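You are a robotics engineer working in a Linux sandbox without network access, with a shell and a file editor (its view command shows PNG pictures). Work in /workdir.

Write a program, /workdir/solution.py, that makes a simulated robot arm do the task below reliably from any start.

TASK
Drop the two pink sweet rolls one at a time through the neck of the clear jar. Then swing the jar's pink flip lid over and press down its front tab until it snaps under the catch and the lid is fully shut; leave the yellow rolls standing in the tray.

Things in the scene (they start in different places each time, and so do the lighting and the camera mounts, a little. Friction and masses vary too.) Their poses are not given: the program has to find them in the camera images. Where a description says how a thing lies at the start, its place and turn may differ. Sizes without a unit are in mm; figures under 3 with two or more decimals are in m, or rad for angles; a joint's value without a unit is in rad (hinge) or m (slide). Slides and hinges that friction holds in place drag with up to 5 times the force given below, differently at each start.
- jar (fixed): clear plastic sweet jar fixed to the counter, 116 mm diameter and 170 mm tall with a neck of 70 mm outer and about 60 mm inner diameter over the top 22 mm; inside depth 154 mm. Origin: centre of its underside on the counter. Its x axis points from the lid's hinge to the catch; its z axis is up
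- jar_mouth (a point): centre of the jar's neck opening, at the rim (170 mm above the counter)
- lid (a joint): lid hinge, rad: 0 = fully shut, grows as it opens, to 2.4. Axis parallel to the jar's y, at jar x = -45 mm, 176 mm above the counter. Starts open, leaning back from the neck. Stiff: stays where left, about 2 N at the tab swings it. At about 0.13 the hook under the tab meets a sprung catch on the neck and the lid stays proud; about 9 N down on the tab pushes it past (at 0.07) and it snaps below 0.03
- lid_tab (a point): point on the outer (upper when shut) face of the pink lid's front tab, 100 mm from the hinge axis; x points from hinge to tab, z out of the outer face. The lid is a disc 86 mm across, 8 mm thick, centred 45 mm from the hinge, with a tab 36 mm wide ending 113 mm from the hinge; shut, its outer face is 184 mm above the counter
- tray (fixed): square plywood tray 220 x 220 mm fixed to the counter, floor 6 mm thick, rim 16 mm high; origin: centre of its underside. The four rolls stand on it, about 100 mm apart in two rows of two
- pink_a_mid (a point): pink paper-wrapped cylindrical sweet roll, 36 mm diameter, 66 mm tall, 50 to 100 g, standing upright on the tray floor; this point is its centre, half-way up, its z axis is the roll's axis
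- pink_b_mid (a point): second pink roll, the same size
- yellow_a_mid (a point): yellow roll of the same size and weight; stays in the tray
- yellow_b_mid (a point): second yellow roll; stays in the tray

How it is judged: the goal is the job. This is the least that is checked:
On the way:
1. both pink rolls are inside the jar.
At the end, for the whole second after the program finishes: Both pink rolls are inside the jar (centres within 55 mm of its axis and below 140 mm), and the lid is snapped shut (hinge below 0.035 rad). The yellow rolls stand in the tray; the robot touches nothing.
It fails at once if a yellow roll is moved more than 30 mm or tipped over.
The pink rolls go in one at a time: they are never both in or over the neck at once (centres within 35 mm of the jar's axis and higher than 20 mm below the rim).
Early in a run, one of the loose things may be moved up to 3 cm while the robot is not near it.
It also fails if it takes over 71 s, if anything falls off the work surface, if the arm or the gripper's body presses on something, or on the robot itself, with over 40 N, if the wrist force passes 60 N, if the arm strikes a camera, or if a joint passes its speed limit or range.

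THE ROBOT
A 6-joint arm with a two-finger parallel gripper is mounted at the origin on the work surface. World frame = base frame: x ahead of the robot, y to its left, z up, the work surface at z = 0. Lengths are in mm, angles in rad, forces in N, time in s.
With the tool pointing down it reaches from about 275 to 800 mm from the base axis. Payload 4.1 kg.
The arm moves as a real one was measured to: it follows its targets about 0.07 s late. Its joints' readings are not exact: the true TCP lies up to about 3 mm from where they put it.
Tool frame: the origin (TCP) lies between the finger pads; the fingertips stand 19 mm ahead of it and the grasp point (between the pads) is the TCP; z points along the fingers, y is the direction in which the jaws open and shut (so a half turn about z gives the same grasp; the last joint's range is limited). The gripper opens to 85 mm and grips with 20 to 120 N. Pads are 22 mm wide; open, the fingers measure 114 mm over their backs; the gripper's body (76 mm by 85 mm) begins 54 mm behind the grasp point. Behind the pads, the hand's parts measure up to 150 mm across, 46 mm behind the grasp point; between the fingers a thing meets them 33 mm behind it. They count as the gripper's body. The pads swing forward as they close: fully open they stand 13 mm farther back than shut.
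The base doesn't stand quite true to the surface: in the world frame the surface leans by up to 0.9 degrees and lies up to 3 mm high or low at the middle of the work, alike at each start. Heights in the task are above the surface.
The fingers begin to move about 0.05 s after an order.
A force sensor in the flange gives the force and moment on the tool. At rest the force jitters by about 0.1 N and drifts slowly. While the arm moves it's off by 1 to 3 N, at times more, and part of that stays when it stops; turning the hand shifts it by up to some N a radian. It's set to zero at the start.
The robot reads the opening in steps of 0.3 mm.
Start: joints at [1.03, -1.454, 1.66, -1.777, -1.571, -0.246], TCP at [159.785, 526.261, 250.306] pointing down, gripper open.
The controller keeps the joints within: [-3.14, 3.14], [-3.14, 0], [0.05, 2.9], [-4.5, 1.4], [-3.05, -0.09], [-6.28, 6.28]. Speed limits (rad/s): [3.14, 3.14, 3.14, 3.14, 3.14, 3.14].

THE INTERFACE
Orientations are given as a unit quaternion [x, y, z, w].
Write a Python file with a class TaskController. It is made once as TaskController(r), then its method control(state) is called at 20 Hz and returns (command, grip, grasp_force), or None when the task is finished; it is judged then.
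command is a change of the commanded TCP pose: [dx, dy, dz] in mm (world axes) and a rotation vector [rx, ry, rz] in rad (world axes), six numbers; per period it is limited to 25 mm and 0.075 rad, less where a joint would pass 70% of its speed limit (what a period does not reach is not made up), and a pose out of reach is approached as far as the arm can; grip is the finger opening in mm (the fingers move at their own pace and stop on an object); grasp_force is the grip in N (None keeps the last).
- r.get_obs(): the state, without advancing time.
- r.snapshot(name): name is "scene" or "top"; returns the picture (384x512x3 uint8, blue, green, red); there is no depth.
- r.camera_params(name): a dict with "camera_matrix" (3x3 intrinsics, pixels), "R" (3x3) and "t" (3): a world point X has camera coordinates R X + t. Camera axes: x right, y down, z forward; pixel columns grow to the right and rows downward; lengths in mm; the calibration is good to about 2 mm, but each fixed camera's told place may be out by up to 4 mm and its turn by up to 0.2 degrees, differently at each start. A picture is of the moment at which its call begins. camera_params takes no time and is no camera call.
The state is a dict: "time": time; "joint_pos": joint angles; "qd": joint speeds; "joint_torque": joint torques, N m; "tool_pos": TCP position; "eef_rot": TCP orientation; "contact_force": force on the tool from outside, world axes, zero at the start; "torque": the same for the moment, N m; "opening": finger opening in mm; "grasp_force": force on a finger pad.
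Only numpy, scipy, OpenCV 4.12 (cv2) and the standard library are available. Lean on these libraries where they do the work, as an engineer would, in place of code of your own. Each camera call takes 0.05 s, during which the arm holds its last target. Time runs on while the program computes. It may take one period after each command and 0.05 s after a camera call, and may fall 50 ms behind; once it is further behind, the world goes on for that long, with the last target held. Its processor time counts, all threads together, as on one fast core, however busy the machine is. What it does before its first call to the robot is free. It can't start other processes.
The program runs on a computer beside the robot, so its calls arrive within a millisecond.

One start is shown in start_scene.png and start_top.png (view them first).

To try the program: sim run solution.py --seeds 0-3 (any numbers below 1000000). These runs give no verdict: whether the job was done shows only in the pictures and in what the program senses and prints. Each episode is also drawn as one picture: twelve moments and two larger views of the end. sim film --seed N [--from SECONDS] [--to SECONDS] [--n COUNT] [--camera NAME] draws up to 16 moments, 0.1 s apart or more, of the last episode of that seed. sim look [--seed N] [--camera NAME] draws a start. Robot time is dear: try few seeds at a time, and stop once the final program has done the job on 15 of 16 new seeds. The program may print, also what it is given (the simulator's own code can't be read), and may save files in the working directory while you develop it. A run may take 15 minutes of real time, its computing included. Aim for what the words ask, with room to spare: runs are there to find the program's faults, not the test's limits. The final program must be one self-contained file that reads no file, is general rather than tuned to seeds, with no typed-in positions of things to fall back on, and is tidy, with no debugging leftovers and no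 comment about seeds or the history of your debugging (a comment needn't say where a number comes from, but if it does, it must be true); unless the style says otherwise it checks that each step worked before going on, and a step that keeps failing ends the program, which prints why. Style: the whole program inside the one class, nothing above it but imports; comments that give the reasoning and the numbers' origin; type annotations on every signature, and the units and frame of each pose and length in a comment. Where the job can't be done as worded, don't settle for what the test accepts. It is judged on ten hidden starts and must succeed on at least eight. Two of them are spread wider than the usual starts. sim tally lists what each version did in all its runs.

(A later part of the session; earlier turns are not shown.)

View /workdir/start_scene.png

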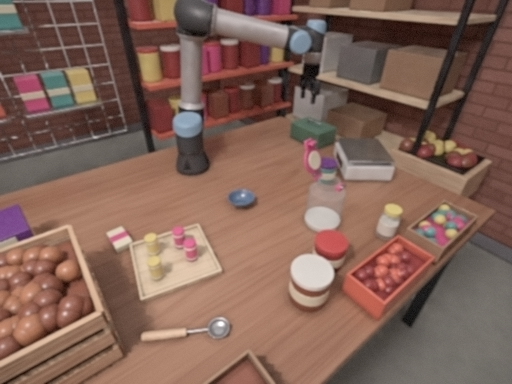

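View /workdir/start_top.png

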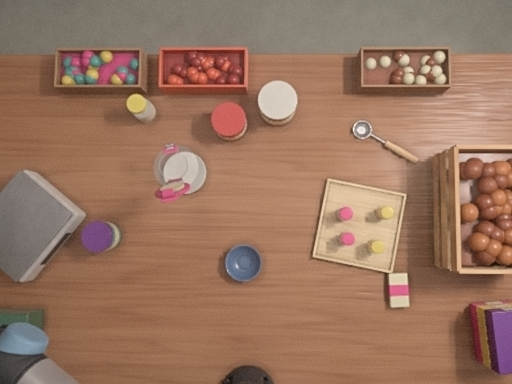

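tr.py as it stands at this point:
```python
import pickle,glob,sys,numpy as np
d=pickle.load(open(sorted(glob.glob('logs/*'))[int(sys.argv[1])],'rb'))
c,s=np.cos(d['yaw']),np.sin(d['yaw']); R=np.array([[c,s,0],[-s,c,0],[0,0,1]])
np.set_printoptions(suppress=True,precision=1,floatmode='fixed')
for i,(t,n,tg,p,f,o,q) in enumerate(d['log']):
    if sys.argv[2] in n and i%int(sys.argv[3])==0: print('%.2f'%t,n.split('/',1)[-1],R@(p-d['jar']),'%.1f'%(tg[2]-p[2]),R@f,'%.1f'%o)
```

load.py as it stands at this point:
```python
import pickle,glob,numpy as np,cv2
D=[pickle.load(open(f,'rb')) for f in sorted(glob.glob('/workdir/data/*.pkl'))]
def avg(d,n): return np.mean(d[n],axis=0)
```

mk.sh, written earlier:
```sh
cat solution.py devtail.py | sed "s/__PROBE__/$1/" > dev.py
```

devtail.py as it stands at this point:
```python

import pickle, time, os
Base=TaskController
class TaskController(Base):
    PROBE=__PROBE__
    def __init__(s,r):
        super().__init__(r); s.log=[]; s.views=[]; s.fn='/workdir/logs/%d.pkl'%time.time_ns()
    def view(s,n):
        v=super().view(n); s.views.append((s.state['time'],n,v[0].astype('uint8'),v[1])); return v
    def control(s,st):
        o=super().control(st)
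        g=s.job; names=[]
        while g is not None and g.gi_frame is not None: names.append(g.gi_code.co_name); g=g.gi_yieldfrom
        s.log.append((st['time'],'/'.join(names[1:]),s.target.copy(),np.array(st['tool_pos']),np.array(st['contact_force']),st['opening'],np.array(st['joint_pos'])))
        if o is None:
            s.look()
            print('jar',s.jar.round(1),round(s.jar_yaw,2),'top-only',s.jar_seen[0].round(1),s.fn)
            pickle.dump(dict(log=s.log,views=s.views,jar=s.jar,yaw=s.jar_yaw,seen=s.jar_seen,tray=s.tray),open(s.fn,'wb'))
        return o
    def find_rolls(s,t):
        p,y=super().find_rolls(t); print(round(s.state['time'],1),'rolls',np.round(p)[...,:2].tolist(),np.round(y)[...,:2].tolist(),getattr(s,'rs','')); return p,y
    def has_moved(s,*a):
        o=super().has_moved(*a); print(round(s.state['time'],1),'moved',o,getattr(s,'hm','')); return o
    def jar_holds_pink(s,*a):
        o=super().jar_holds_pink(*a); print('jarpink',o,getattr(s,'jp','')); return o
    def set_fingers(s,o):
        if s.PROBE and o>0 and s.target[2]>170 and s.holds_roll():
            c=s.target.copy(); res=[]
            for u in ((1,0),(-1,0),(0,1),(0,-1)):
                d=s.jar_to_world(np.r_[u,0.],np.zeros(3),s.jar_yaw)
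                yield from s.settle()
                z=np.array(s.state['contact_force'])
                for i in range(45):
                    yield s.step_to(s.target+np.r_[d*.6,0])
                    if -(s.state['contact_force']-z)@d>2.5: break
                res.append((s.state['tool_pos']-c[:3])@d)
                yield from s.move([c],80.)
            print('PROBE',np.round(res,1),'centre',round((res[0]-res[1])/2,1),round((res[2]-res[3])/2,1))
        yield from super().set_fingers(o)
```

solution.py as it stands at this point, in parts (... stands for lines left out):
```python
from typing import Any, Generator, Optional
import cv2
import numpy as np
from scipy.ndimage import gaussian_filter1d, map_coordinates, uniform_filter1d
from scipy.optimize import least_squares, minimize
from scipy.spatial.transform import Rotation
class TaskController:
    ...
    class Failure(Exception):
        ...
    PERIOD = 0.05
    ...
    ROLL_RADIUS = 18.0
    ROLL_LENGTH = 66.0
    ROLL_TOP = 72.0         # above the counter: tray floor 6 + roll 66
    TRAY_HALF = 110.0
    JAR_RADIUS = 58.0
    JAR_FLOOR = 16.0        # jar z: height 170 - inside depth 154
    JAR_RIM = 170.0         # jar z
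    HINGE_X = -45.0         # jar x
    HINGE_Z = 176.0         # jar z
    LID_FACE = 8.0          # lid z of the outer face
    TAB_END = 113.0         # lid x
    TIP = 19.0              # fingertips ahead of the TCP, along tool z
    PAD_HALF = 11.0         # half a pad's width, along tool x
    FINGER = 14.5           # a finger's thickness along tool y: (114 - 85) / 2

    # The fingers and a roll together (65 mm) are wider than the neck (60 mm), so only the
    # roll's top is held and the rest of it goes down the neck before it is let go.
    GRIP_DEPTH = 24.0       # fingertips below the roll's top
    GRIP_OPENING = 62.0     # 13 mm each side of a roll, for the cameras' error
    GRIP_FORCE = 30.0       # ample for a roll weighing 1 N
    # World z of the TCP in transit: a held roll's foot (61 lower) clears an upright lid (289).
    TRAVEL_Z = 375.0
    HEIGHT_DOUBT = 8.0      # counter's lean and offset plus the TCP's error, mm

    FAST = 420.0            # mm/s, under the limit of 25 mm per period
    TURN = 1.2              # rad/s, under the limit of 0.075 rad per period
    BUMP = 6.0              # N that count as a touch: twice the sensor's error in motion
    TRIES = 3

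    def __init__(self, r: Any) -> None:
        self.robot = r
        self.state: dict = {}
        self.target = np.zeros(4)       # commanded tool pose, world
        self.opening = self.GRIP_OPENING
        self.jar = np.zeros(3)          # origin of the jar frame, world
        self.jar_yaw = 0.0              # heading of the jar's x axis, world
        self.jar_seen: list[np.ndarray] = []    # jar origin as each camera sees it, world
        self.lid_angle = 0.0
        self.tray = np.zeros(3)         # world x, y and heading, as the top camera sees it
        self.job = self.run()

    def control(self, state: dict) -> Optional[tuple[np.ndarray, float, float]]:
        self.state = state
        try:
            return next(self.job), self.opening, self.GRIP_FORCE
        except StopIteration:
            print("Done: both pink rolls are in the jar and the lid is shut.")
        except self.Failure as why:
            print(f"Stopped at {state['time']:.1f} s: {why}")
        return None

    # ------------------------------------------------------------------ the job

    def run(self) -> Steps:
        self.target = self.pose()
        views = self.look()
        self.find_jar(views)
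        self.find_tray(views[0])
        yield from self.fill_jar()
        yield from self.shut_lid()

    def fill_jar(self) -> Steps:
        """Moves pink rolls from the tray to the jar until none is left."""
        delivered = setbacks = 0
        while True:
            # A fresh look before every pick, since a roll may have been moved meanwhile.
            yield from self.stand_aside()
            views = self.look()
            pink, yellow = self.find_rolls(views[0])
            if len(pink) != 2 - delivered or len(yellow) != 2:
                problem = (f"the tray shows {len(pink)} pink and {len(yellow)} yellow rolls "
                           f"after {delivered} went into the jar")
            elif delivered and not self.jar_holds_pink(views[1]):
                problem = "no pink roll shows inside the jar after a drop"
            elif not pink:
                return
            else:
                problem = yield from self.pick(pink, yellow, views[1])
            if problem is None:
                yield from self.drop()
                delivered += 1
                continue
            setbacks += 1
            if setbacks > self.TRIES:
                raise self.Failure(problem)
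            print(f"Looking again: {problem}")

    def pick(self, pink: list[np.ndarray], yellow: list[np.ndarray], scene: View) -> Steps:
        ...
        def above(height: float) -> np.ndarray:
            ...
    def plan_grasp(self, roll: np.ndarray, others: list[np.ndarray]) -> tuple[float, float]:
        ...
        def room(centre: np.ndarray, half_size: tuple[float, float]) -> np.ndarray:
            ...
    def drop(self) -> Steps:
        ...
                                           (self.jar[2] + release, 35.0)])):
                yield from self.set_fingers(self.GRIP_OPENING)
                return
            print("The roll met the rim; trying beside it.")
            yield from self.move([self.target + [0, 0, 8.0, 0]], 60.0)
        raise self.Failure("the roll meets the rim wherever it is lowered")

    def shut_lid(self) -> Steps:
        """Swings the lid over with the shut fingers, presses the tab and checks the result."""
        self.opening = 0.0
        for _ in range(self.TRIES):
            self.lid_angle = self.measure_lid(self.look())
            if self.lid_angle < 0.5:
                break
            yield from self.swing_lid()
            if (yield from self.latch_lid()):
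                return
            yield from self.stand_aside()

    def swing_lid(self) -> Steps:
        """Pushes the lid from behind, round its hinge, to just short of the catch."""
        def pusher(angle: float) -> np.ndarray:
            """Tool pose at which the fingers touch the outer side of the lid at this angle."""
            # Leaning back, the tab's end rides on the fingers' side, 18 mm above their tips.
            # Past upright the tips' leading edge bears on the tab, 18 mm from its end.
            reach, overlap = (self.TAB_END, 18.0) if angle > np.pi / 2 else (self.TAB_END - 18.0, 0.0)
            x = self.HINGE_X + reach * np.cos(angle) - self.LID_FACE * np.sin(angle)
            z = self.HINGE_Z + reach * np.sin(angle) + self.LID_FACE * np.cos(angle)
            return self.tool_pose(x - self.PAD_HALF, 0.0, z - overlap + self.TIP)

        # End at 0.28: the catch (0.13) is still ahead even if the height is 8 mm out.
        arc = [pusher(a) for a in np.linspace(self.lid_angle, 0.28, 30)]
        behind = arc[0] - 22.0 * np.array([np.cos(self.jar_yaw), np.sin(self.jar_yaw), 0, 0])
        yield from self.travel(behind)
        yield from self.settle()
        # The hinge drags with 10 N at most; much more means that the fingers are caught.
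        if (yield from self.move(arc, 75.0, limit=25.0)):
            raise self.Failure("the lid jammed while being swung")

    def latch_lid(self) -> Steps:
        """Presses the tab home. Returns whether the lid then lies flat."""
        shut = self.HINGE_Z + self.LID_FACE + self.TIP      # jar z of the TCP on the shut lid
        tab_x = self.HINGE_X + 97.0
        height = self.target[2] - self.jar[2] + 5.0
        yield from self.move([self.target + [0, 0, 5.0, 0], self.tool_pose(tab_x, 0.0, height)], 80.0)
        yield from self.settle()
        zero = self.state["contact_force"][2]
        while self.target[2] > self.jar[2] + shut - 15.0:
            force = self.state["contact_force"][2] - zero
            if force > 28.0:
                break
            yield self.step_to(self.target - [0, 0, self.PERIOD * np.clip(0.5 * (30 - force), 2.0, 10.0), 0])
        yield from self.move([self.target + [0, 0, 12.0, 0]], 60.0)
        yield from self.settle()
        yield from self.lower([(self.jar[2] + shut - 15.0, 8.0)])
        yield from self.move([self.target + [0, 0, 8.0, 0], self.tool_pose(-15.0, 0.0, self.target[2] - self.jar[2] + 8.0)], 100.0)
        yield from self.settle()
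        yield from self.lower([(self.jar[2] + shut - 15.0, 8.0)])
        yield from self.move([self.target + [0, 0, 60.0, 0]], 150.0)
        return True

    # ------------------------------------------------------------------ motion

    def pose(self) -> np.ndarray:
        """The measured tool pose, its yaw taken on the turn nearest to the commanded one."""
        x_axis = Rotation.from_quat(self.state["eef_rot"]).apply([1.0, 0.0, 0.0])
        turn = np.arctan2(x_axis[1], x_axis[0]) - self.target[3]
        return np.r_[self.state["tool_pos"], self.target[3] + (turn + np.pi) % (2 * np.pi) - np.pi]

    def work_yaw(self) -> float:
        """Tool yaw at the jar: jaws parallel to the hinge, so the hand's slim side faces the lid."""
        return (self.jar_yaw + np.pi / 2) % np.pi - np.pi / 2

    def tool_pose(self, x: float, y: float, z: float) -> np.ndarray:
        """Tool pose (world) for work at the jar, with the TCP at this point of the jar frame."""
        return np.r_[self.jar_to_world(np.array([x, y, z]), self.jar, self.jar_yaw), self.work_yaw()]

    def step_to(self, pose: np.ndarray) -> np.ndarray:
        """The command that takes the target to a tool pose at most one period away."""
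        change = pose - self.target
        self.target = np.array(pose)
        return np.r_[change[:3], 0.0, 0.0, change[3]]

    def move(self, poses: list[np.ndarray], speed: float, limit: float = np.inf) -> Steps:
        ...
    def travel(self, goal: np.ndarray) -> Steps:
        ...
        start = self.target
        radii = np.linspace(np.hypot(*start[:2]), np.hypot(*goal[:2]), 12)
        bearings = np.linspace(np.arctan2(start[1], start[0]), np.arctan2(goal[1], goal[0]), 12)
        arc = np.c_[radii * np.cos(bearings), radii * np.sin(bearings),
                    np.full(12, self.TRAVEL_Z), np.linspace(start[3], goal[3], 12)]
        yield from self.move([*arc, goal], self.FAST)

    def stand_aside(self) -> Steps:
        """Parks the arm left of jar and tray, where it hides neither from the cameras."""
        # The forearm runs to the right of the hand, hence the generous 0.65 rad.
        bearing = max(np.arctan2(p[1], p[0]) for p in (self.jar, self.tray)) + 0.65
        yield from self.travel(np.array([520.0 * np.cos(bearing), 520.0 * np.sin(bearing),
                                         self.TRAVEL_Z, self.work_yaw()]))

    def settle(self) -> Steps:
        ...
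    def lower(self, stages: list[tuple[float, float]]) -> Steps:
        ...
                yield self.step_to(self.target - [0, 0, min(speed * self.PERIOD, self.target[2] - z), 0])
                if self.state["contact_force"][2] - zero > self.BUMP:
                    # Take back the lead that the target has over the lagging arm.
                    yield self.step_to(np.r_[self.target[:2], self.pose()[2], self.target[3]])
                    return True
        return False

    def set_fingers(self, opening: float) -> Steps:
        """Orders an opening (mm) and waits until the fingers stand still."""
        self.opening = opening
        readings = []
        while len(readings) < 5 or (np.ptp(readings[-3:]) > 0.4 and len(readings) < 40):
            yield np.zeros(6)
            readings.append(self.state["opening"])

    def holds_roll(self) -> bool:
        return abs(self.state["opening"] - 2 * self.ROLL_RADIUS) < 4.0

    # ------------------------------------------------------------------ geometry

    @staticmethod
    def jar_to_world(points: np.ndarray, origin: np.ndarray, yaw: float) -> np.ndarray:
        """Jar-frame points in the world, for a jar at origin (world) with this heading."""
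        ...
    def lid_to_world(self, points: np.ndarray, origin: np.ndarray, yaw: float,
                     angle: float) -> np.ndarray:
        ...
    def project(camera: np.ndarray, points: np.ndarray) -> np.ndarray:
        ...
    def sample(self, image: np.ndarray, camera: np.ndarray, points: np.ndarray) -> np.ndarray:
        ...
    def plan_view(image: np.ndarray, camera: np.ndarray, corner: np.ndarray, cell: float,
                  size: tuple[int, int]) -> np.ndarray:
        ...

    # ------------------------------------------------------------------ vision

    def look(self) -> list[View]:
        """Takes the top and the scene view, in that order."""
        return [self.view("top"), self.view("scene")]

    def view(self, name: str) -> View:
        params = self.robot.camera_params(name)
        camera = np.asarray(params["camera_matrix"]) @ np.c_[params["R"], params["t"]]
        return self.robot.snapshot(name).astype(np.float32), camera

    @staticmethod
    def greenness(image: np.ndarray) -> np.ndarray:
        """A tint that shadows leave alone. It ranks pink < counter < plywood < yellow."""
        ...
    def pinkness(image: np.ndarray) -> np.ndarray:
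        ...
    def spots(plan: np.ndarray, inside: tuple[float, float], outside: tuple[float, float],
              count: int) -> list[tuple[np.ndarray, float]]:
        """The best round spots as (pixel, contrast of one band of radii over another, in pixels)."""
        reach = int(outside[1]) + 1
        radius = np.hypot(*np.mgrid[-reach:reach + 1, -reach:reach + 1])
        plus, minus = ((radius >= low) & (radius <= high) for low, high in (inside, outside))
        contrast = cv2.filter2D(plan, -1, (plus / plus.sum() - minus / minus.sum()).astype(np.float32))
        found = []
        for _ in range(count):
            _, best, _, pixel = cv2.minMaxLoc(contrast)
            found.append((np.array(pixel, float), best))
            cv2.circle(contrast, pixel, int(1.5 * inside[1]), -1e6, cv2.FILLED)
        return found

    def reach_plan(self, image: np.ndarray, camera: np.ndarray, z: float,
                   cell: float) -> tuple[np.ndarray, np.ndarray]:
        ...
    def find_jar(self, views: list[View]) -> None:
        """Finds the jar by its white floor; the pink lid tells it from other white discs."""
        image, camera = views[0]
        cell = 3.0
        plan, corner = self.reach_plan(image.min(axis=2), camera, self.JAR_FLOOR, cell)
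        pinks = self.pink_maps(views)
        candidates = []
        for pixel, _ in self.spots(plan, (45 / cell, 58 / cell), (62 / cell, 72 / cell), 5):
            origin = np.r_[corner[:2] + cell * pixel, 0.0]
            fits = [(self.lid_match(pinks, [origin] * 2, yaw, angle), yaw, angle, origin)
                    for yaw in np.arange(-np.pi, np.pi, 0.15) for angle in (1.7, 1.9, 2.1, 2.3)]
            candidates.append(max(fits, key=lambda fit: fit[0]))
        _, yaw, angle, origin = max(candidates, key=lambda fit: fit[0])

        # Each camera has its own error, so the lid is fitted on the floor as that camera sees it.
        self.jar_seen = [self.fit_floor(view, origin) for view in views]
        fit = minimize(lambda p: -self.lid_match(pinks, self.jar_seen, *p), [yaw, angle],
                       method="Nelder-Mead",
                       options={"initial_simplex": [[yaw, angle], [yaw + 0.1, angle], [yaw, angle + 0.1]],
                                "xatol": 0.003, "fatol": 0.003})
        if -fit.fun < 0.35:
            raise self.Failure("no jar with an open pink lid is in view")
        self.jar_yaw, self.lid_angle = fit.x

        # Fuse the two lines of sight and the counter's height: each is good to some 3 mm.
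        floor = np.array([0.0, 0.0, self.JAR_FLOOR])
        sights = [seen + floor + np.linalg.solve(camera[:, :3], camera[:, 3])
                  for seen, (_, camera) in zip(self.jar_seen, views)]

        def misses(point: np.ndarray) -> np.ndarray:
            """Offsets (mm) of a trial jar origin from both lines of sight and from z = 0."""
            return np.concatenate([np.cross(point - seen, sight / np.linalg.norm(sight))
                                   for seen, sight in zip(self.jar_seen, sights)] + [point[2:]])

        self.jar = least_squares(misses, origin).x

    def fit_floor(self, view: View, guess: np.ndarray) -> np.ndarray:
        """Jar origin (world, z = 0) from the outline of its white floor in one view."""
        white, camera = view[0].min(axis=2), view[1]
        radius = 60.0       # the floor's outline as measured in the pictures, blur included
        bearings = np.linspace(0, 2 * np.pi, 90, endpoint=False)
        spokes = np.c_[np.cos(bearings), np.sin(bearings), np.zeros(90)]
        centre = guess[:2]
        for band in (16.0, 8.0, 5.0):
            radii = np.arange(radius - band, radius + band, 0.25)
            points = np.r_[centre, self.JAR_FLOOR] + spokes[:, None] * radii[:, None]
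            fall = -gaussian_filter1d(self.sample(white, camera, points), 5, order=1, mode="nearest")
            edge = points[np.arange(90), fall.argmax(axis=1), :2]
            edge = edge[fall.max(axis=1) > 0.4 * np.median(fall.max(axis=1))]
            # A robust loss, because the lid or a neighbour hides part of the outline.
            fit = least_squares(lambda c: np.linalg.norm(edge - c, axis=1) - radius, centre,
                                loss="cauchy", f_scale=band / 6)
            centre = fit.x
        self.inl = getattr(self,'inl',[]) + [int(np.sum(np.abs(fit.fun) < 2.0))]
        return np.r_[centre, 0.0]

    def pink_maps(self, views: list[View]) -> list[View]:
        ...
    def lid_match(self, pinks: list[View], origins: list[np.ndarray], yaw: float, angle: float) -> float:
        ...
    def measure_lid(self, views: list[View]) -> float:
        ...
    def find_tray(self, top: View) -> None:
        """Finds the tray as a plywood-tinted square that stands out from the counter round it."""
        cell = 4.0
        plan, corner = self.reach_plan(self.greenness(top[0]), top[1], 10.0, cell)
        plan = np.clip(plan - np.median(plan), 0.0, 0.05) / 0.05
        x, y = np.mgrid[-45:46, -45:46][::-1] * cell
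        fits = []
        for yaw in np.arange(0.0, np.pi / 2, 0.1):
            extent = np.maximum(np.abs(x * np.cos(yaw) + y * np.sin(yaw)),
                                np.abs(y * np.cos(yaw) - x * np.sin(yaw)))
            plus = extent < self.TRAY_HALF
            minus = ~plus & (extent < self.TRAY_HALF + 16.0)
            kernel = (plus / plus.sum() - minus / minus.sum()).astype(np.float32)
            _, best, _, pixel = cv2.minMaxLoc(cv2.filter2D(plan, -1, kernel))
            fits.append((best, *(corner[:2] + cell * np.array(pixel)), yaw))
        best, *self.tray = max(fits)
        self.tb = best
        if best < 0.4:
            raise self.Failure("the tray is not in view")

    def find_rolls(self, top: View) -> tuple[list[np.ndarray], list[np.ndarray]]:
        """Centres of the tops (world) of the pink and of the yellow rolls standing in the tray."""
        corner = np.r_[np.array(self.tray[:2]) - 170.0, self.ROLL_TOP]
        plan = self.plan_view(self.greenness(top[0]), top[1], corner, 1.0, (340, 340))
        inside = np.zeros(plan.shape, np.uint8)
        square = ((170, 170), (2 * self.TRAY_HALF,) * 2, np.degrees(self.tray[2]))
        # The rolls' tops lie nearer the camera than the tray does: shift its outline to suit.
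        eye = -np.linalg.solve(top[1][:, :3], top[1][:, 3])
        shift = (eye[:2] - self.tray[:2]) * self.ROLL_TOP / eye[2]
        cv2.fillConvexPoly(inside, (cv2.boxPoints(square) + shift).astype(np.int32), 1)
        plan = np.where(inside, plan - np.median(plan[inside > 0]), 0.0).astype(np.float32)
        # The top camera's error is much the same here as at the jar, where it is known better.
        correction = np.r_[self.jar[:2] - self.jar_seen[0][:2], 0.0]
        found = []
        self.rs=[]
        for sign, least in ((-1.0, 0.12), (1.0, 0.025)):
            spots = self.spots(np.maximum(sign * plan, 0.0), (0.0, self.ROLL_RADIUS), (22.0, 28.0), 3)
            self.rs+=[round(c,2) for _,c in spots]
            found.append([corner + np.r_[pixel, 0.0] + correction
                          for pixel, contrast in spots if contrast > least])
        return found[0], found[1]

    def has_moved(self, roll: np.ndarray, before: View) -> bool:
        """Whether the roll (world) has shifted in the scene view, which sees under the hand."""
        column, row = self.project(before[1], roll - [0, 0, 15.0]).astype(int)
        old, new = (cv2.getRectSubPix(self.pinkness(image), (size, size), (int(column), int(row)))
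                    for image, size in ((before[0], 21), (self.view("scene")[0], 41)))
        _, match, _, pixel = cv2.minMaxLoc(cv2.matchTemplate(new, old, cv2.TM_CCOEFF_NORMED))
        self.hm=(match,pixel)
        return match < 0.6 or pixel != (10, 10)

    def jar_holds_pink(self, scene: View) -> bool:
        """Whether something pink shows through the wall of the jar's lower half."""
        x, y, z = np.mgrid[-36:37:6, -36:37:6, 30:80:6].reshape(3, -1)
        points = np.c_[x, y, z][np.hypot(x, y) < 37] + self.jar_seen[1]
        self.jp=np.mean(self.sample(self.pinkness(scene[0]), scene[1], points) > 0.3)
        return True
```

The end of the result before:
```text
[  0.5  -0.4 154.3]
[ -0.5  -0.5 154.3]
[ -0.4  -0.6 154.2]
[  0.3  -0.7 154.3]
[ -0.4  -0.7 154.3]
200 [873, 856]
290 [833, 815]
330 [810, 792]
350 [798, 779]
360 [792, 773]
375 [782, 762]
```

```bash
cd /workdir; cat > ed.py <<'E'
import re
s=open('solution.py').read()
def rep(a,b):
    global s
    assert s.count(a)==1,a
    s=s.replace(a,b)
def between(a,b,new):
    global s
    i=s.index(a); j=s.index(b,i); s=s[:i]+new+s[j:]
rep('TRAVEL_Z = 375.0','TRAVEL_Z = 370.0')
rep("FAST = 420.0            # mm/s, under the limit of 25 mm per period\n    TURN = 1.2              # rad/s, under the limit of 0.075 rad per period",
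    "# Speeds that keep the joints under the 2.2 rad/s at which the controller trims commands.\n    FAST = 350.0            # mm/s\n    TURN = 1.0              # rad/s")
between('    def shut_lid(','    # ------------------------------------------------------------------ motion','''    def shut_lid(self) -> Steps:
        """Swings the lid over with the shut fingers, presses the tab and checks the result."""
        self.opening = 0.0
        for _ in range(self.TRIES):
            self.lid_angle = self.measure_lid(self.look())
            if self.lid_angle > 0.45:
                yield from self.swing_lid()
            else:
                yield from self.travel(self.tool_pose(self.TAB_X, 0.0, self.ON_LID + 65.0))
            angle = yield from self.latch_lid()
            if angle is not None and abs(angle) < self.SHUT_ANGLE:
                yield from self.move([self.target + [0, 0, 80.0, 0]], 150.0)
                return
            problem = ("the fingers did not find the lid where it should lie" if angle is None
                       else f"the lid stands at {angle:.3f} rad after being pressed")
            print(f"Looking again: {problem}")
            yield from self.stand_aside()
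        raise self.Failure(problem)

    def swing_lid(self) -> Steps:
        """Pushes the lid from behind, round its hinge, to just short of the catch."""
        def pusher(angle: float) -> np.ndarray:
            """Tool pose at which the fingers touch the outer side of the lid at this angle."""
            if angle > np.pi / 2:
                # The tab's end rides on the fingers' side. They rise a little faster than it
                # does, so that the pads' friction helps the lid up instead of wedging it.
                reach, overlap = self.TAB_END, 16.0 + 16.0 * (angle - np.pi / 2)
            else:
                # Past upright the tips' leading edge bears on the tab, 16 mm from its end.
                reach, overlap = self.TAB_END - 16.0, 0.0
            x = self.HINGE_X + reach * np.cos(angle) - self.LID_FACE * np.sin(angle)
            z = self.HINGE_Z + reach * np.sin(angle) + self.LID_FACE * np.cos(angle)
            return self.tool_pose(x - self.PAD_HALF, 0.0, z - overlap + self.TIP)

        # Starting 0.3 early, the fingers come down some 20 mm behind the tab. Ending at 0.25,
        # they stop short of the catch (0.13) even if the height is 8 mm out.
        arc = [pusher(angle) for angle in np.linspace(self.lid_angle + 0.3, 0.25, 30)]
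        yield from self.travel(arc[0] + [0, 0, 60.0, 0])
        yield from self.settle()
        # The hinge drags with 10 N at most; much more means that the fingers are caught.
        if (yield from self.move(arc, 65.0, limit=28.0)):
            yield from self.move([self.target + [0, 0, 40.0, 0]], 60.0)
            raise self.Failure("the fingers were caught while swinging the lid")
        yield from self.hop(self.TAB_X, 12.0)

    def latch_lid(self) -> Steps:
        """Presses the tab home. Returns the lid's angle as felt afterwards, None if not felt."""
        shut = self.jar[2] + self.ON_LID
        lowest = shut - 2 * self.HEIGHT_DOUBT
        yield from self.settle()
        zero = self.state["contact_force"][2]
        # Catch and hinge together resist with 9 + 10 N at most, so 28 N means a hard stop.
        # The speed (mm/s) falls as the force grows, because the arm stops late.
        while (force := self.state["contact_force"][2] - zero) < 28.0:
            if self.target[2] < lowest:
                return None
            top_speed = 25.0 if self.target[2] > shut + self.HEIGHT_DOUBT + 10.0 else 10.0
            speed = np.clip(top_speed * (1.0 - force / 30.0), 2.0, top_speed)
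            yield self.step_to(self.target - [0, 0, speed * self.PERIOD, 0])

        # Let go, then touch the tab and a point near the hinge, too lightly to work the catch.
        # The slope between the two is the lid's angle, whatever the error in the jar's height.
        heights = []
        for x in (self.TAB_X, self.TAB_X - 70.0):
            yield from self.hop(x, 12.0)
            yield from self.settle()
            if not (yield from self.lower([(lowest, 8.0)])):
                return None
            heights.append(self.target[2])
        return (heights[0] - heights[1]) / 70.0

''')
rep('''    def stand_aside(''','''    def hop(self, x: float, lift: float) -> Steps:
        """Rises by lift (mm), then goes level to this x on the jar frame's x axis."""
        raised = self.target + [0, 0, lift, 0]
        yield from self.move([raised, self.tool_pose(x, 0.0, raised[2] - self.jar[2])], 90.0)

    def stand_aside(''')
rep('''
    # The fingers and a roll together''','''    TAB_X = HINGE_X + 97.0  # jar x of the TCP for pressing: the tips then lie within the tab
    ON_LID = HINGE_Z + LID_FACE + TIP   # jar z of the TCP with the tips on the shut lid
    SHUT_ANGLE = 0.035      # rad; a lid that has not passed the catch stands at 0.07 or more

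    # The fingers and a roll together''')
open('solution.py','w').write(s)
E
python3 ed.py
python3 - <<'E'
s=open('/workdir/devtail.py').read()
s=s.replace("    def set_fingers","""    def latch_lid(s):
        a=yield from super().latch_lid(); print('lid angle',a, 'touch z',round(s.target[2]-s.jar[2],1)); return a
    def set_fingers""")
s=s.replace("if s.PROBE and o>0","if s.PROBE and s.state['time']<58 and o>0")
open('/workdir/devtail.py','w').write(s)
E
sh mk.sh True; sim run dev.py --seeds 1,4,9,10
```

```text
seed 1: ran (54.58 s, 0.13 s of it while the program computed)
  peaks (forces smoothed over 0.04 s; joint_speed as a share of its limit): {'wrist_N': 29.06, 'joint_speed': 0.3}
  printed:
    2.0 rolls [[580.0, -114.0], [511.0, -98.0]] [[599.0, -201.0], [498.0, -189.0]] [0.27, 0.26, 0.01, 0.05, 0.05, 0.0]
    4.4 moved False (0.9959149360656738, (10, 10))
    PROBE [12.3 13.4 11.1 13.3] centre -0.6 -1.1
    19.8 rolls [[580.0, -114.0]] [[599.0, -201.0], [498.0, -189.0]] [0.27, 0.01, 0.01, 0.05, 0.05, 0.0]
    jarpink True 0.45454545454545453
    22.4 moved False (0.9987311959266663, (10, 10))
    PROBE [10.6 15.7 11.1 13.5] centre -2.6 -1.2
    37.7 rolls [] [[599.0, -201.0], [498.0, -189.0]] [0.01, 0.01, 0.01, 0.05, 0.05, 0.0]
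    jarpink True 0.5004591368227732
    lid angle 0.0055928935373291975 touch z 207.3
    Done: both pink rolls are in the jar and the lid is shut.
    jar [662.8 115.9  -1. ] 0.08 top-only [661.6 116.1   0. ] /workdir/logs/1799223422096420090.pkl
seed 4: ran (54.98 s, 0.13 s of it while the program computed)
  peaks (forces smoothed over 0.04 s; joint_speed as a share of its limit): {'wrist_N': 30.49, 'joint_speed': 0.28}
  printed:
    2.2 rolls [[566.0, -191.0], [581.0, -108.0]] [[508.0, -68.0], [476.0, -168.0]] [0.26, 0.25, 0.02, 0.06, 0.05, 0.0]
    5.0 moved False (0.9988135099411011, (10, 10))
    PROBE [11.1 14.7 12.7 12.9] centre -1.8 -0.1
    20.4 rolls [[581.0, -108.0]] [[508.0, -68.0], [476.0, -168.0]] [0.25, 0.02, 0.02, 0.05, 0.05, 0.0]
    jarpink True 0.5068870523415978
    23.0 moved False (0.998847246170044, (10, 10))
    PROBE [12.3 13.5 13.5 12.1] centre -0.6 0.7
    38.1 rolls [] [[509.0, -68.0], [476.0, -168.0]] [0.02, 0.02, 0.01, 0.05, 0.05, 0.0]
    jarpink True 0.47842056932966026
    lid angle 0.003198129826175286 touch z 204.4
    Done: both pink rolls are in the jar and the lid is shut.
    jar [592.5 100.6   1.4] -0.16 top-only [593.4  99.8   0. ] /workdir/logs/1799223422124717814.pkl
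seed 9: ran (57.45 s, 0.15 s of it while the program computed)
  peaks (forces smoothed over 0.04 s; joint_speed as a share of its limit): {'wrist_N': 28.62, 'joint_speed': 0.31}
  printed:
    1.5 rolls [[574.0, -274.0], [577.0, -205.0]] [[500.0, -176.0], [497.0, -279.0]] [0.27, 0.26, 0.01, 0.06, 0.06, 0.0]
    4.7 moved False (0.9961578845977783, (10, 10))
    PROBE [13.4 12.8 11.1 14.5] centre 0.3 -1.7
    20.8 rolls [[577.0, -205.0]] [[501.0, -175.0], [497.0, -279.0]] [0.27, 0.01, 0.01, 0.06, 0.06, 0.0]
    jarpink True 0.4508723599632691
    23.6 moved False (0.9966926574707031, (10, 10))
    PROBE [ 9.8 16.4 11.  14.6] centre -3.3 -1.8
    39.5 rolls [] [[501.0, -175.0], [497.0, -279.0]] [0.01, 0.01, 0.01, 0.06, 0.06, 0.0]
    jarpink True 0.6198347107438017
    lid angle 0.007875133480299366 touch z 203.9
    Done: both pink rolls are in the jar and the lid is shut.
    jar [681.8 150.2   2.7] 0.61 top-only [685.5 150.3   0. ] /workdir/logs/1799223422096028109.pkl
seed 10: ran (55.34 s, 0.14 s of it while the program computed)
  peaks (forces smoothed over 0.04 s; joint_speed as a share of its limit): {'wrist_N': 29.94, 'joint_speed': 0.3}
  printed:
    2.8 rolls [[541.0, -241.0], [488.0, -196.0]] [[467.0, -258.0], [549.0, -145.0]] [0.24, 0.23, 0.01, 0.06, 0.06, 0.0]
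    5.5 moved False (0.9953482747077942, (10, 10))
    PROBE [11.6 14.5 13.4 11.6] centre -1.5 0.9
    20.9 rolls [[488.0, -196.0]] [[467.0, -258.0], [549.0, -145.0]] [0.23, 0.01, 0.01, 0.06, 0.06, 0.0]
    jarpink True 0.41781450872359965
    23.4 moved False (0.994911789894104, (10, 10))
    PROBE [13.5 12.2 10.4 14.5] centre 0.6 -2.0
    38.8 rolls [] [[467.0, -258.0], [549.0, -145.0]] [0.01, 0.01, 0.01, 0.06, 0.06, 0.0]
    jarpink True 0.418732782369146
    lid angle 6.406812805234299e-05 touch z 206.1
    Done: both pink rolls are in the jar and the lid is shut.
    jar [ 6.55e+02 -3.50e+00 -3.00e-01] -0.77 top-only [653.   -5.2   0. ] /workdir/logs/1799223422094087605.pkl
seed 1 drawn, picture: /workdir/pics/film_17_1.png
seed 4 drawn, picture: /workdir/pics/film_17_4.png
seed 9 drawn, picture: /workdir/pics/film_17_9.png
seed 10 drawn, picture: /workdir/pics/film_17_10.png
4 run
```

```bash
cd /workdir; for i in -1 -2 -3 -4; do python3 tr.py $i swing 7 | tail -13; echo; done
cat > off2.py <<'E'
from load import *
import solution
class R:
    def __init__(s,d,g): s.d=d; s.g=g
    def snapshot(s,n): return np.clip(s.d[n][0]*np.array(s.g)+np.random.randn(384,512,3)*2,0,255).astype('uint8')
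    def camera_params(s,n): return s.d[n+'_p']
ref={}
for g in ([1,1,1],[.55,.55,.55],[1.3,1.3,1.3],[.85,1,1.1],[1.15,1,.9],[.95,1.05,.95],[1.05,.95,1.05]):
  out=[]
  for i,d in enumerate(D):
    c=solution.TaskController(R(d,g)); v=c.look()
    try:
        c.find_jar(v); c.find_tray(v[0]); p,y=c.find_rolls(v[0]); c.jar_holds_pink(v[1])
    except c.Failure as e: print(g,i,e); continue
    r=ref.setdefault(i,(c.jar,c.jar_yaw,c.lid_angle,p))
    out.append((np.linalg.norm(c.jar-r[0]),abs(c.jar_yaw-r[1]),abs(c.lid_angle-r[2]),max(min(np.linalg.norm(a-b) for b in r[3]) for a in p),len(p),len(y),c.tb,c.lid_match(c.pink_maps(v),c.jar_seen,c.jar_yaw,c.lid_angle),c.jp,c.rs[1],c.rs[2],c.rs[4],c.rs[5],min(c.inl)))
  np.set_printoptions(suppress=True,linewidth=200); print(g,'\n',np.max(out,0).round(2),'\n',np.min(out,0).round(2))
E
python3 off2.py
```

View /workdir/pics/film_17_9.png

```text
40.28 swing_lid/move [-141.1    0.0  272.9] -7.4 [0.2 3.1 0.5] 0.0
40.63 swing_lid/move [-141.1    0.0  250.2] -6.3 [0.4 4.3 0.0] 0.0
40.98 swing_lid/move [-132.2   -0.0  251.9] 5.4 [-0.0  3.8  0.5] 0.0
41.33 swing_lid/move [-115.6    0.0  267.5] 4.4 [0.2 3.8 0.1] 0.0
41.68 swing_lid/move [-96.8   0.0 279.7] 3.5 [-2.4  3.7 -1.4] 0.0
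42.03 swing_lid/move [-75.9   0.0 288.6] 2.2 [-2.2  3.6 -1.3] 0.0
42.38 swing_lid/move [-53.5  -0.0 292.2] -0.4 [-3.2  3.0  1.0] 0.0
42.73 swing_lid/move [-31.0  -0.0 289.1] -2.3 [-1.2  3.0  2.5] 0.0
43.08 swing_lid/move [ -9.9  -0.0 280.9] -4.0 [-0.8  3.7  3.0] 0.0
43.43 swing_lid/move [  8.8  -0.0 267.9] -5.4 [-0.7  3.2  3.3] 0.0
43.78 swing_lid/move [ 23.9  -0.0 251.0] -6.6 [1.8 3.8 2.7] 0.0
44.13 swing_lid/move [ 34.6  -0.0 231.1] -4.3 [1.8 3.6 2.3] -0.0
44.48 swing_lid/hop/move [ 38.3   0.1 236.9] 1.8 [-0.9  3.9  0.8] 0.0

39.93 swing_lid/move [-142.9   -0.0  276.9] -7.4 [-3.8 -0.4  0.4] 0.0
40.28 swing_lid/move [-142.9    0.0  254.1] -7.4 [-3.8  0.8  0.2] 0.0
40.63 swing_lid/move [-138.5    0.0  244.6] 5.7 [-4.2 -0.1 -0.2] 0.0
40.98 swing_lid/move [-123.0    0.0  261.2] 4.8 [-4.1  0.2  0.6] 0.0
41.33 swing_lid/move [-105.2    0.0  274.8] 4.1 [-6.4  0.0 -1.8] 0.0
41.68 swing_lid/move [-85.0   0.0 285.2] 2.9 [-7.1  0.4 -2.4] 0.0
42.03 swing_lid/move [-63.3  -0.0 291.5] 0.8 [-6.8  0.1 -2.9] 0.0
42.38 swing_lid/move [-40.7  -0.2 290.8] -1.3 [-7.6 -1.3  0.5] 0.0
42.73 swing_lid/move [-18.7  -0.4 284.9] -3.2 [-7.2 -2.8  2.4] 0.0
43.08 swing_lid/move [  1.1  -0.5 273.8] -4.8 [-6.3 -3.6  2.6] 0.0
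43.43 swing_lid/move [ 17.9  -0.5 258.6] -6.1 [-5.8 -3.5  3.4] 0.0
43.78 swing_lid/move [ 30.4  -0.5 239.7] -6.9 [-6.2 -2.3  3.0] 0.0
44.13 swing_lid/hop/move [ 35.9  -0.1 230.3] 7.4 [-4.3  0.5 -0.5] 0.0

42.05 swing_lid/move [-148.1    0.0  262.5] -7.4 [-1.5 -0.1 -0.4] 0.0
42.40 swing_lid/move [-148.1   -0.0  239.7] -6.3 [-1.6 -0.3 -0.3] 0.0
42.75 swing_lid/move [-140.2   -0.0  242.2] 5.8 [-1.9 -0.8 -0.9] 0.0
43.10 swing_lid/move [-125.4    0.0  258.9] 5.2 [-5.9 -0.9 -4.7] 0.0
43.45 swing_lid/move [-107.8    0.0  272.9] 4.5 [-6.2  0.0 -4.0] 0.0
43.80 swing_lid/move [-87.9   0.0 283.8] 3.3 [-6.4 -0.1 -4.5] 0.0
44.15 swing_lid/move [-66.4   0.0 290.7] 1.5 [-6.9 -0.4 -5.2] 0.0
44.50 swing_lid/move [-43.9   0.1 290.8] -0.6 [-8.4  0.4 -3.3] 0.0
44.85 swing_lid/move [-21.8   0.1 285.4] -2.4 [-7.9  1.2 -1.7] -0.0
45.20 swing_lid/move [ -1.6   0.2 275.1] -4.1 [-8.3  1.9  0.3] -0.0
45.55 swing_lid/move [ 15.6   0.3 260.6] -5.7 [-7.0  3.1  2.5] -0.0
45.90 swing_lid/move [ 29.0   0.4 242.3] -6.9 [-5.8  3.4  4.0] -0.0
46.25 swing_lid/hop/move [ 35.9   0.3 228.1] 7.1 [-1.4  0.3 -1.1] 0.0

40.64 swing_lid/move [-131.1    0.0  304.6] -7.5 [0.9 2.2 0.9] 0.0
40.99 swing_lid/move [-131.1    0.0  281.7] -7.4 [1.0 1.6 0.2] 0.0
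41.34 swing_lid/move [-131.1    0.0  259.1] -3.7 [ 1.8  1.6 -0.4] 0.0
41.69 swing_lid/move [-118.7    0.0  265.0] 4.6 [ 1.8  2.0 -0.6] 0.0
42.04 swing_lid/move [-100.2    0.0  277.9] 3.6 [-0.7  1.9 -1.9] 0.0
42.39 swing_lid/move [-79.6  -0.0 287.3] 2.5 [-1.5  1.7 -1.7] 0.0
42.74 swing_lid/move [-57.5  -0.0 291.9] 0.2 [-1.9  0.6 -1.2] 0.0
43.09 swing_lid/move [-34.8  -0.0 290.1] -2.1 [-1.1  0.9  2.8] 0.0
43.44 swing_lid/move [-13.3   0.0 282.7] -3.8 [-0.1  1.6  3.5] 0.0
43.79 swing_lid/move [  5.9   0.0 270.6] -5.3 [0.9 1.4 4.3] 0.0
44.14 swing_lid/move [ 21.7   0.0 254.3] -6.5 [1.8 1.8 4.1] -0.0
44.49 swing_lid/move [ 33.3   0.0 234.7] -6.6 [3.0 1.3 3.5] -0.0
44.84 swing_lid/hop/move [ 36.5  -0.0 233.9] 4.9 [1.3 2.4 0.5] 0.0

[1, 1, 1] 
 [ 0.    0.    0.    0.    2.    2.    0.67  0.74  0.01  0.28  0.02  0.08  0.01 77.  ] 
 [ 0.    0.    0.    0.    2.    2.    0.47  0.54  0.    0.22  0.01  0.05  0.   55.  ]
[0.55, 0.55, 0.55] 8 the tray is not in view
[0.55, 0.55, 0.55] 
 [ 0.49  0.01  0.01  0.97  2.    2.    0.6   0.74  0.    0.27  0.02  0.07  0.01 71.  ] 
 [ 0.06  0.    0.    0.05  2.    2.    0.47  0.55  0.    0.22  0.01  0.05  0.   53.  ]
[1.3, 1.3, 1.3] 
 [ 0.69  0.01  0.02  2.14  2.    3.    0.71  0.72  0.    0.27  0.03  0.09  0.03 77.  ] 
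 [ 0.08  0.    0.    0.43  2.    2.    0.5   0.53  0.    0.19  0.01  0.05  0.01 56.  ]
[0.85, 1, 1.1] 0 no jar with an open pink lid is in view
[0.85, 1, 1.1] 1 no jar with an open pink lid is in view
[0.85, 1, 1.1] 5 no jar with an open pink lid is in view
[0.85, 1, 1.1] 8 no jar with an open pink lid is in view
[0.85, 1, 1.1] 10 no jar with an open pink lid is in view
[0.85, 1, 1.1] 
 [994.33   1.93   0.39   1.48   2.     2.     0.73   0.6    0.19   0.28   0.02   0.08   0.01  74.  ] 
 [ 0.09  0.    0.    0.02  2.    2.    0.62  0.35  0.    0.23  0.01  0.05  0.   34.  ]
Traceback (most recent call last):
  File "/workdir/off2.py", line 16, in <module>
    out.append((np.linalg.norm(c.jar-r[0]),abs(c.jar_yaw-r[1]),abs(c.lid_angle-r[2]),max(min(np.linalg.norm(a-b) for b in r[3]) for a in p),len(p),len(y),c.tb,c.lid_match(c.pink_maps(v),c.jar_seen,c.jar_yaw,c.lid_angle),c.jp,c.rs[1],c.rs[2],c.rs[4],c.rs[5],min(c.inl)))
                                                                                     ~~~^^^^^^^^^^^^^^^^^^^^^^^^^^^^^^^^^^^^^^^^^^^^^^^^^^^
ValueError: max() iterable argument is empty
```

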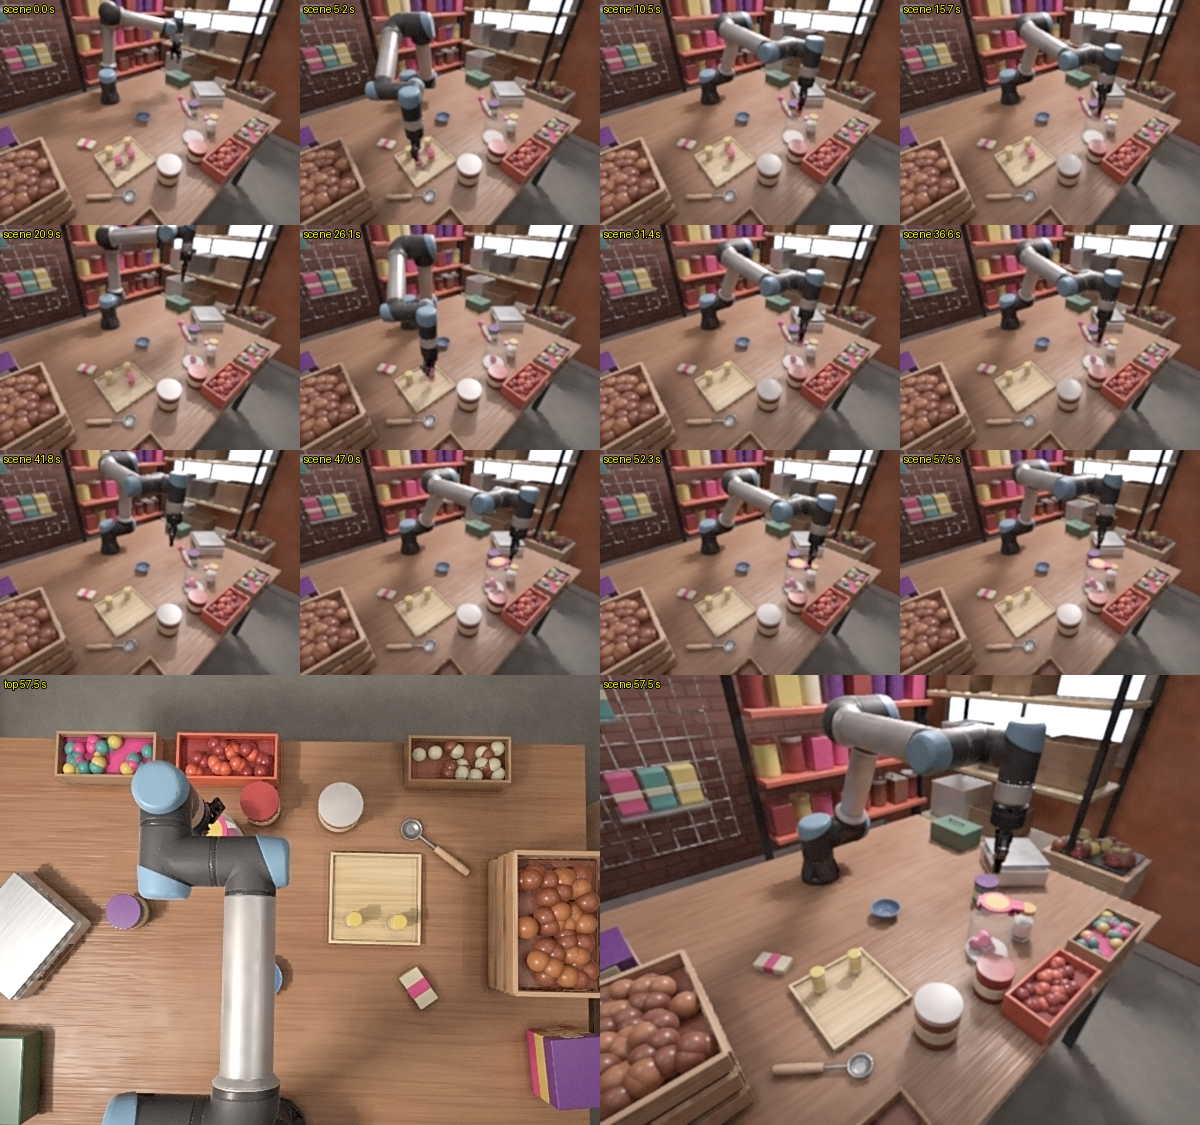

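```bash
cd /workdir; cat > off3.py <<'E'
from load import *
import solution
class R:
    def __init__(s,d): s.d=d
    def snapshot(s,n): return s.d[n][0]
    def camera_params(s,n): return s.d[n+'_p']
np.set_printoptions(suppress=True,linewidth=200,precision=2,floatmode='fixed')
for d in D:
    c=solution.TaskController(R(d)); v=c.look(); c.find_jar(v); o=[]
    for (im,P),s in zip(v,c.jar_seen):
        x,y=np.mgrid[-35:36:5,-35:36:5].reshape(2,-1); X=np.c_[x,y,0*x+16]+s
        f=np.array([np.median(c.sample(im[...,k],P,X)) for k in range(3)]); o.append(f/f[1]); o.append(f[1:2].round())
        px=im.reshape(-1,3); px=px[px.max(1)<250]; w=px.min(1); f=np.median(px[w>=np.percentile(w,99)],0); o.append(f/f[1])
    f=np.median(v[0][0].reshape(-1,3),0)
    print(*o,f/f[1])
E
python3 off3.py
```

```text
[0.98 1.00 1.04] [214.00] [1.00 1.00 1.03] [0.98 1.00 1.03] [215.00] [0.99 1.00 1.00] [0.79 1.00 1.39]
[0.94 1.00 1.03] [211.00] [0.93 1.00 1.03] [0.96 1.00 1.02] [198.00] [0.96 1.00 1.02] [0.79 1.00 1.42]
[0.95 1.00 1.04] [216.00] [0.95 1.00 1.04] [0.97 1.00 1.04] [220.00] [0.97 1.00 1.04] [0.81 1.00 1.31]
[0.97 1.00 1.05] [200.00] [0.97 1.00 1.05] [0.98 1.00 1.05] [191.00] [0.98 1.00 1.05] [0.83 1.00 1.40]
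[0.96 1.00 1.05] [206.00] [0.96 1.00 1.06] [0.99 1.00 1.03] [204.00] [1.02 1.00 0.99] [0.77 1.00 1.39]
[0.98 1.00 1.05] [219.00] [0.98 1.00 1.05] [1.00 1.00 1.03] [230.00] [1.00 1.00 1.03] [0.82 1.00 1.35]
[0.99 1.00 1.05] [227.00] [0.99 1.00 1.05] [1.00 1.00 1.05] [210.00] [0.99 1.00 1.04] [0.82 1.00 1.30]
[0.93 1.00 1.05] [198.00] [0.92 1.00 1.05] [0.97 1.00 1.04] [199.00] [0.97 1.00 1.05] [0.78 1.00 1.38]
[0.95 1.00 1.08] [185.00] [0.95 1.00 1.08] [0.98 1.00 1.07] [184.00] [0.98 1.00 1.06] [0.74 1.00 1.42]
[0.97 1.00 1.07] [200.00] [0.98 1.00 1.01] [0.99 1.00 1.05] [214.00] [1.00 1.00 1.04] [0.79 1.00 1.36]
[0.97 1.00 1.05] [209.00] [0.97 1.00 1.04] [0.99 1.00 1.04] [211.00] [0.98 1.00 1.04] [0.79 1.00 1.37]
[0.94 1.00 1.04] [209.00] [0.93 1.00 1.04] [0.97 1.00 1.03] [197.00] [0.97 1.00 1.03] [0.76 1.00 1.39]
```

```bash
cd /workdir; cat > ed2.py <<'E'
exec(open('ed.py').read().split("rep('TRAVEL_Z")[0])
rep("plan = np.clip(plan - np.median(plan), 0.0, 0.05) / 0.05","# Plywood is about 0.05 greener than the counter; clipping keeps gaudier things from winning.\n        plan = np.clip((plan - np.median(plan)) / 0.04, 0.0, 1.0)")
rep("if best < 0.4:","if best < 0.25:")
rep("(22.0, 28.0), 3)","(22.0, 28.0), 2)")
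rep("((-1.0, 0.12), (1.0, 0.025))","((-1.0, 0.10), (1.0, 0.025))")
rep("if -fit.fun < 0.35:","if -fit.fun < 0.25:")
open('solution.py','w').write(s)
E
python3 ed2.py
sed -i 's/^for g in .*/for g in ([1,1,1],[.55,.55,.55],[1.3,1.3,1.3],[.92,1,1.06],[1.08,1,.94],[.95,1.03,.95],[1.04,.97,1.04]):/; s/c.rs\[1\],c.rs\[2\],c.rs\[4\],c.rs\[5\]/c.rs[1],c.rs[3]/' off2.py; python3 off2.py
```

```text
[1, 1, 1] 
 [ 0.    0.    0.    0.    2.    2.    0.67  0.74  0.    0.28  0.07 77.  ] 
 [ 0.    0.    0.    0.    2.    2.    0.54  0.55  0.    0.22  0.05 55.  ]
[0.55, 0.55, 0.55] 
 [ 0.75  0.    0.01  1.19  2.    2.    0.6   0.73  0.01  0.27  0.08 73.  ] 
 [ 0.03  0.    0.    0.03  2.    2.    0.46  0.55  0.    0.22  0.04 54.  ]
[1.3, 1.3, 1.3] 
 [ 0.94  0.01  0.03  2.54  2.    2.    0.71  0.73  0.    0.27  0.09 73.  ] 
 [ 0.06  0.    0.    0.08  2.    2.    0.58  0.52  0.    0.19  0.05 51.  ]
[0.92, 1, 1.06] 
 [ 0.45  0.01  0.02  1.09  2.    2.    0.7   0.57  0.    0.28  0.07 77.  ] 
 [ 0.05  0.    0.    0.02  2.    2.    0.57  0.36  0.    0.22  0.04 54.  ]
[1.08, 1, 0.94] 
 [ 0.61  0.02  0.04  1.22  2.    2.    0.63  0.78  0.07  0.28  0.08 73.  ] 
 [ 0.04  0.    0.    0.07  2.    2.    0.48  0.64  0.    0.22  0.05 48.  ]
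[0.95, 1.03, 0.95] 
 [ 0.48  0.01  0.01  1.41  2.    2.    0.67  0.59  0.    0.29  0.08 75.  ] 
 [ 0.06  0.    0.    0.05  2.    2.    0.56  0.37  0.    0.23  0.05 56.  ]
[1.04, 0.97, 1.04] 
 [ 0.59  0.01  0.02  1.41  2.    2.    0.67  0.85  0.38  0.27  0.08 72.  ] 
 [ 0.1   0.    0.    0.15  2.    2.    0.54  0.69  0.11  0.22  0.05 57.  ]
```

```bash
cd /workdir; cat > ed3.py <<'E'
exec(open('ed.py').read().split("rep('TRAVEL_Z")[0])
rep("        self.tb = best\n","")
rep("        self.rs=[]\n","")
rep("            self.rs+=[round(c,2) for _,c in spots]\n","")
rep("        self.hm=(match,pixel)\n","        # Unmoved, the old patch fits in the middle of the new one; a pixel is about 3 mm.\n")
rep("""        self.inl = getattr(self,'inl',[]) + [int(np.sum(np.abs(fit.fun) < 2.0))]
        return np.r_[centre, 0.0]""","""        return np.r_[centre, 0.0] if np.sum(np.abs(fit.fun) < 2.0) >= 36 else None""")
rep('''guess: np.ndarray) -> np.ndarray:
        """Jar origin (world, z = 0) from the outline of its white floor in one view."""''','''guess: np.ndarray) -> Optional[np.ndarray]:
        """Jar origin (world, z = 0) from its white floor's outline; None if under 40% shows."""''')
rep('''        self.jar_seen = [self.fit_floor(view, origin) for view in views]
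''','''        from_top = self.fit_floor(views[0], origin)
        if from_top is None:
            raise self.Failure("the jar's floor is not in view")
        # Other jars may hide the floor from the scene camera; the top one then has to do alone.
        from_side = self.fit_floor(views[1], from_top)
        if from_side is None or np.linalg.norm(from_side - from_top) > 18.0:
            from_side = from_top
        self.jar_seen = [from_top, from_side]
''')
s=s[:s.index('    def jar_holds_pink')]+'''    def pink_in_jar(self, views: list[View]) -> np.ndarray:
        """Mean pinkness, per view, of the part of the jar where a dropped roll comes to rest."""
        x, y, z = np.mgrid[-42:43:6, -42:43:6, 24:70:6].reshape(3, -1)
        points = np.c_[x, y, z][np.hypot(x, y) < 43]    # jar frame, its heading being immaterial
        return np.array([self.sample(self.pinkness(image), camera, points + seen).mean()
                         for (image, camera), seen in zip(views, self.jar_seen)])
'''
rep("""            if len(pink) != 2 - delivered""","""            if not delivered:
                empty = self.pink_in_jar(views)
            if len(pink) != 2 - delivered""")
rep("elif delivered and not self.jar_holds_pink(views[1]):","elif delivered and np.max(self.pink_in_jar(views) - empty) < 0.03:")
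rep("""        found = []
        for sign,""","""        found = []
        # Against the plywood, pink tops measure about -0.25 and yellow ones +0.06.
        for sign,""")
rep("        self.tray = np.zeros(3)         # world x, y and heading, as the top camera sees it","        self.tray = np.zeros(3)         # world x, y and heading, as the top camera sees them")
rep("""        best, *self.tray = max(fits)
""","""        best, *place = max(fits)
""")
rep("""            raise self.Failure("the tray is not in view")
""","""            raise self.Failure("the tray is not in view")
        self.tray = np.array(place)
""")
rep("np.array(self.tray[:2]) - 170.0","self.tray[:2] - 170.0")
rep("        self.lid_angle = 0.0\n","        self.lid_angle = 0.0            # of the hinge, as last seen\n")
rep('''    def holds_roll(self) -> bool:
''','''    def holds_roll(self) -> bool:
        """Whether the fingers stand a roll's diameter apart; the pads give by a mm or two."""
''')
rep('''    def view(self, name: str) -> View:
''','''    def view(self, name: str) -> View:
        """One camera's picture with its calibration."""
''')
rep('''    def run(self) -> Steps:
''','''    def run(self) -> Steps:
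        """The whole job. Jar and tray are fixed, so they are located only once."""
''')
rep('''Optional[tuple[np.ndarray, float, float]]:
''','''Optional[tuple[np.ndarray, float, float]]:
        """Advances the job by one period; None once it is done or given up."""
''')
open('solution.py','w').write(s)
t=open('devtail.py').read()
i=t.index("    def jar_holds_pink"); j=t.index("    def latch_lid")
t=t[:i]+"    def pink_in_jar(s,*a):\n        o=super().pink_in_jar(*a); print('jarpink',o.round(2)); return o\n"+t[j:]
open('devtail.py','w').write(t)
E
python3 ed3.py
cat > off4.py <<'E'
import pickle,glob,numpy as np,solution
for f in sorted(glob.glob('logs/*')):
    d=pickle.load(open(f,'rb')); c=solution.TaskController(None)
    V=[(t,n,(im.astype('float32'),P)) for t,n,im,P in d['views']]
    L=[(V[i][0],[V[i][2],V[i+1][2]]) for i in range(len(V)-1) if V[i][1]=='top']
    c.find_jar(L[0][1]); c.find_tray(L[0][1][0])
    print([(round(t),c.pink_in_jar(v).round(2).tolist()) for t,v in L[:-1]], 'lid at end',round(c.measure_lid(L[-1][1]),2))
    a,b=[sum(c.find_rolls(L[k][1][0]),[]) for k in (0,1)]; print('  moved by first look',[round(min(np.linalg.norm(p-q) for q in a)) for p in b])
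E
python3 off4.py
sh mk.sh False; cp dev.py fault.py; cat >> fault.py <<'E'
Dev=TaskController
class TaskController(Dev):
    n=0; k=0; m=0
    def find_rolls(s,t):
        p,y=super().find_rolls(t); s.n+=1
        if s.n==1: p=[q+np.r_[26*np.cos(s.work_yaw()+1.57),26*np.sin(s.work_yaw()+1.57),0] for q in p]
        return p,y
    def plan_grasp(s,r,o):
        m,y=super().plan_grasp(r,o); return (m,s.work_yaw()) if s.n==1 else (m,y)
    def drop(s):
        s.k+=1; j=s.jar.copy()
        if s.k==1: s.jar=j+[11,-11,0]
        yield from super().drop(); s.jar=j
    def latch_lid(s):
        s.m+=1
        if s.m==1: return 0.2
        return (yield from super().latch_lid())
E
sim run fault.py --seeds 3
```

```text
[(0, [0.2199999988079071, 0.14000000059604645]), (2, [0.2199999988079071, 0.15000000596046448]), (13, [0.4099999964237213, 0.27000001072883606]), (24, [0.49000000953674316, 0.25999999046325684]), (24, [0.49000000953674316, 0.25999999046325684])] lid at end 0.0
  moved by first look [0, 1, 1, 0]
[(0, [0.20999999344348907, 0.1599999964237213]), (3, [0.20000000298023224, 0.1599999964237213]), (21, [0.3499999940395355, 0.2800000011920929]), (39, [0.4300000071525574, 0.27000001072883606]), (39, [0.4300000071525574, 0.27000001072883606])] lid at end 0.0
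  moved by first look [0, 0, 0, 0]
[(0, [0.1599999964237213, 0.1599999964237213]), (2, [0.1599999964237213, 0.1599999964237213]), (21, [0.30000001192092896, 0.33000001311302185]), (40, [0.3499999940395355, 0.4300000071525574]), (40, [0.3499999940395355, 0.4300000071525574])] lid at end 0.0
  moved by first look [0, 1, 2, 1]
[(0, [0.10999999940395355, 0.15000000596046448]), (2, [0.10999999940395355, 0.12999999523162842]), (20, [0.27000001072883606, 0.30000001192092896]), (38, [0.38999998569488525, 0.3100000023841858]), (38, [0.38999998569488525, 0.3100000023841858])] lid at end 0.0
  moved by first look [0, 1, 1, 0]
[(0, [0.23000000417232513, 0.17000000178813934]), (2, [0.23000000417232513, 0.18000000715255737]), (20, [0.4099999964237213, 0.3100000023841858]), (38, [0.5, 0.28999999165534973]), (38, [0.5, 0.28999999165534973])] lid at end 0.0
  moved by first look [0, 0, 0, 0]
seed 3: ran (54.83 s, 0.13 s of it while the program computed)
  peaks (forces smoothed over 0.04 s; joint_speed as a share of its limit): {'wrist_N': 28.39, 'joint_speed': 0.33}
  printed:
    1.8 rolls [[414.0, -207.0], [466.0, -171.0]] [[538.0, -202.0], [481.0, -277.0]] 
    jarpink [0.15 0.17]
    4.3 moved False 
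    Looking again: a finger touched something on the way down
    8.5 rolls [[414.0, -207.0], [466.0, -171.0]] [[538.0, -202.0], [481.0, -277.0]] 
    jarpink [0.15 0.17]
    11.1 moved False 
    The roll met the rim; trying beside it.
    21.4 rolls [[466.0, -171.0]] [[538.0, -202.0], [481.0, -277.0]] 
    jarpink [0.34 0.34]
    23.9 moved False 
    32.7 rolls [] [[537.0, -202.0], [481.0, -277.0]] 
    jarpink [0.4  0.32]
    Looking again: the lid stands at 0.200 rad after being pressed
    lid angle 0.006182244305414234 touch z 205.1
    Done: both pink rolls are in the jar and the lid is shut.
    jar [6.033e+02 4.520e+01 3.000e-01] 0.3 top-only [602.9  44.3   0. ] /workdir/logs/1799223576374832597.pkl
seed 3 drawn, picture: /workdir/pics/film_18_3.png
1 run
```

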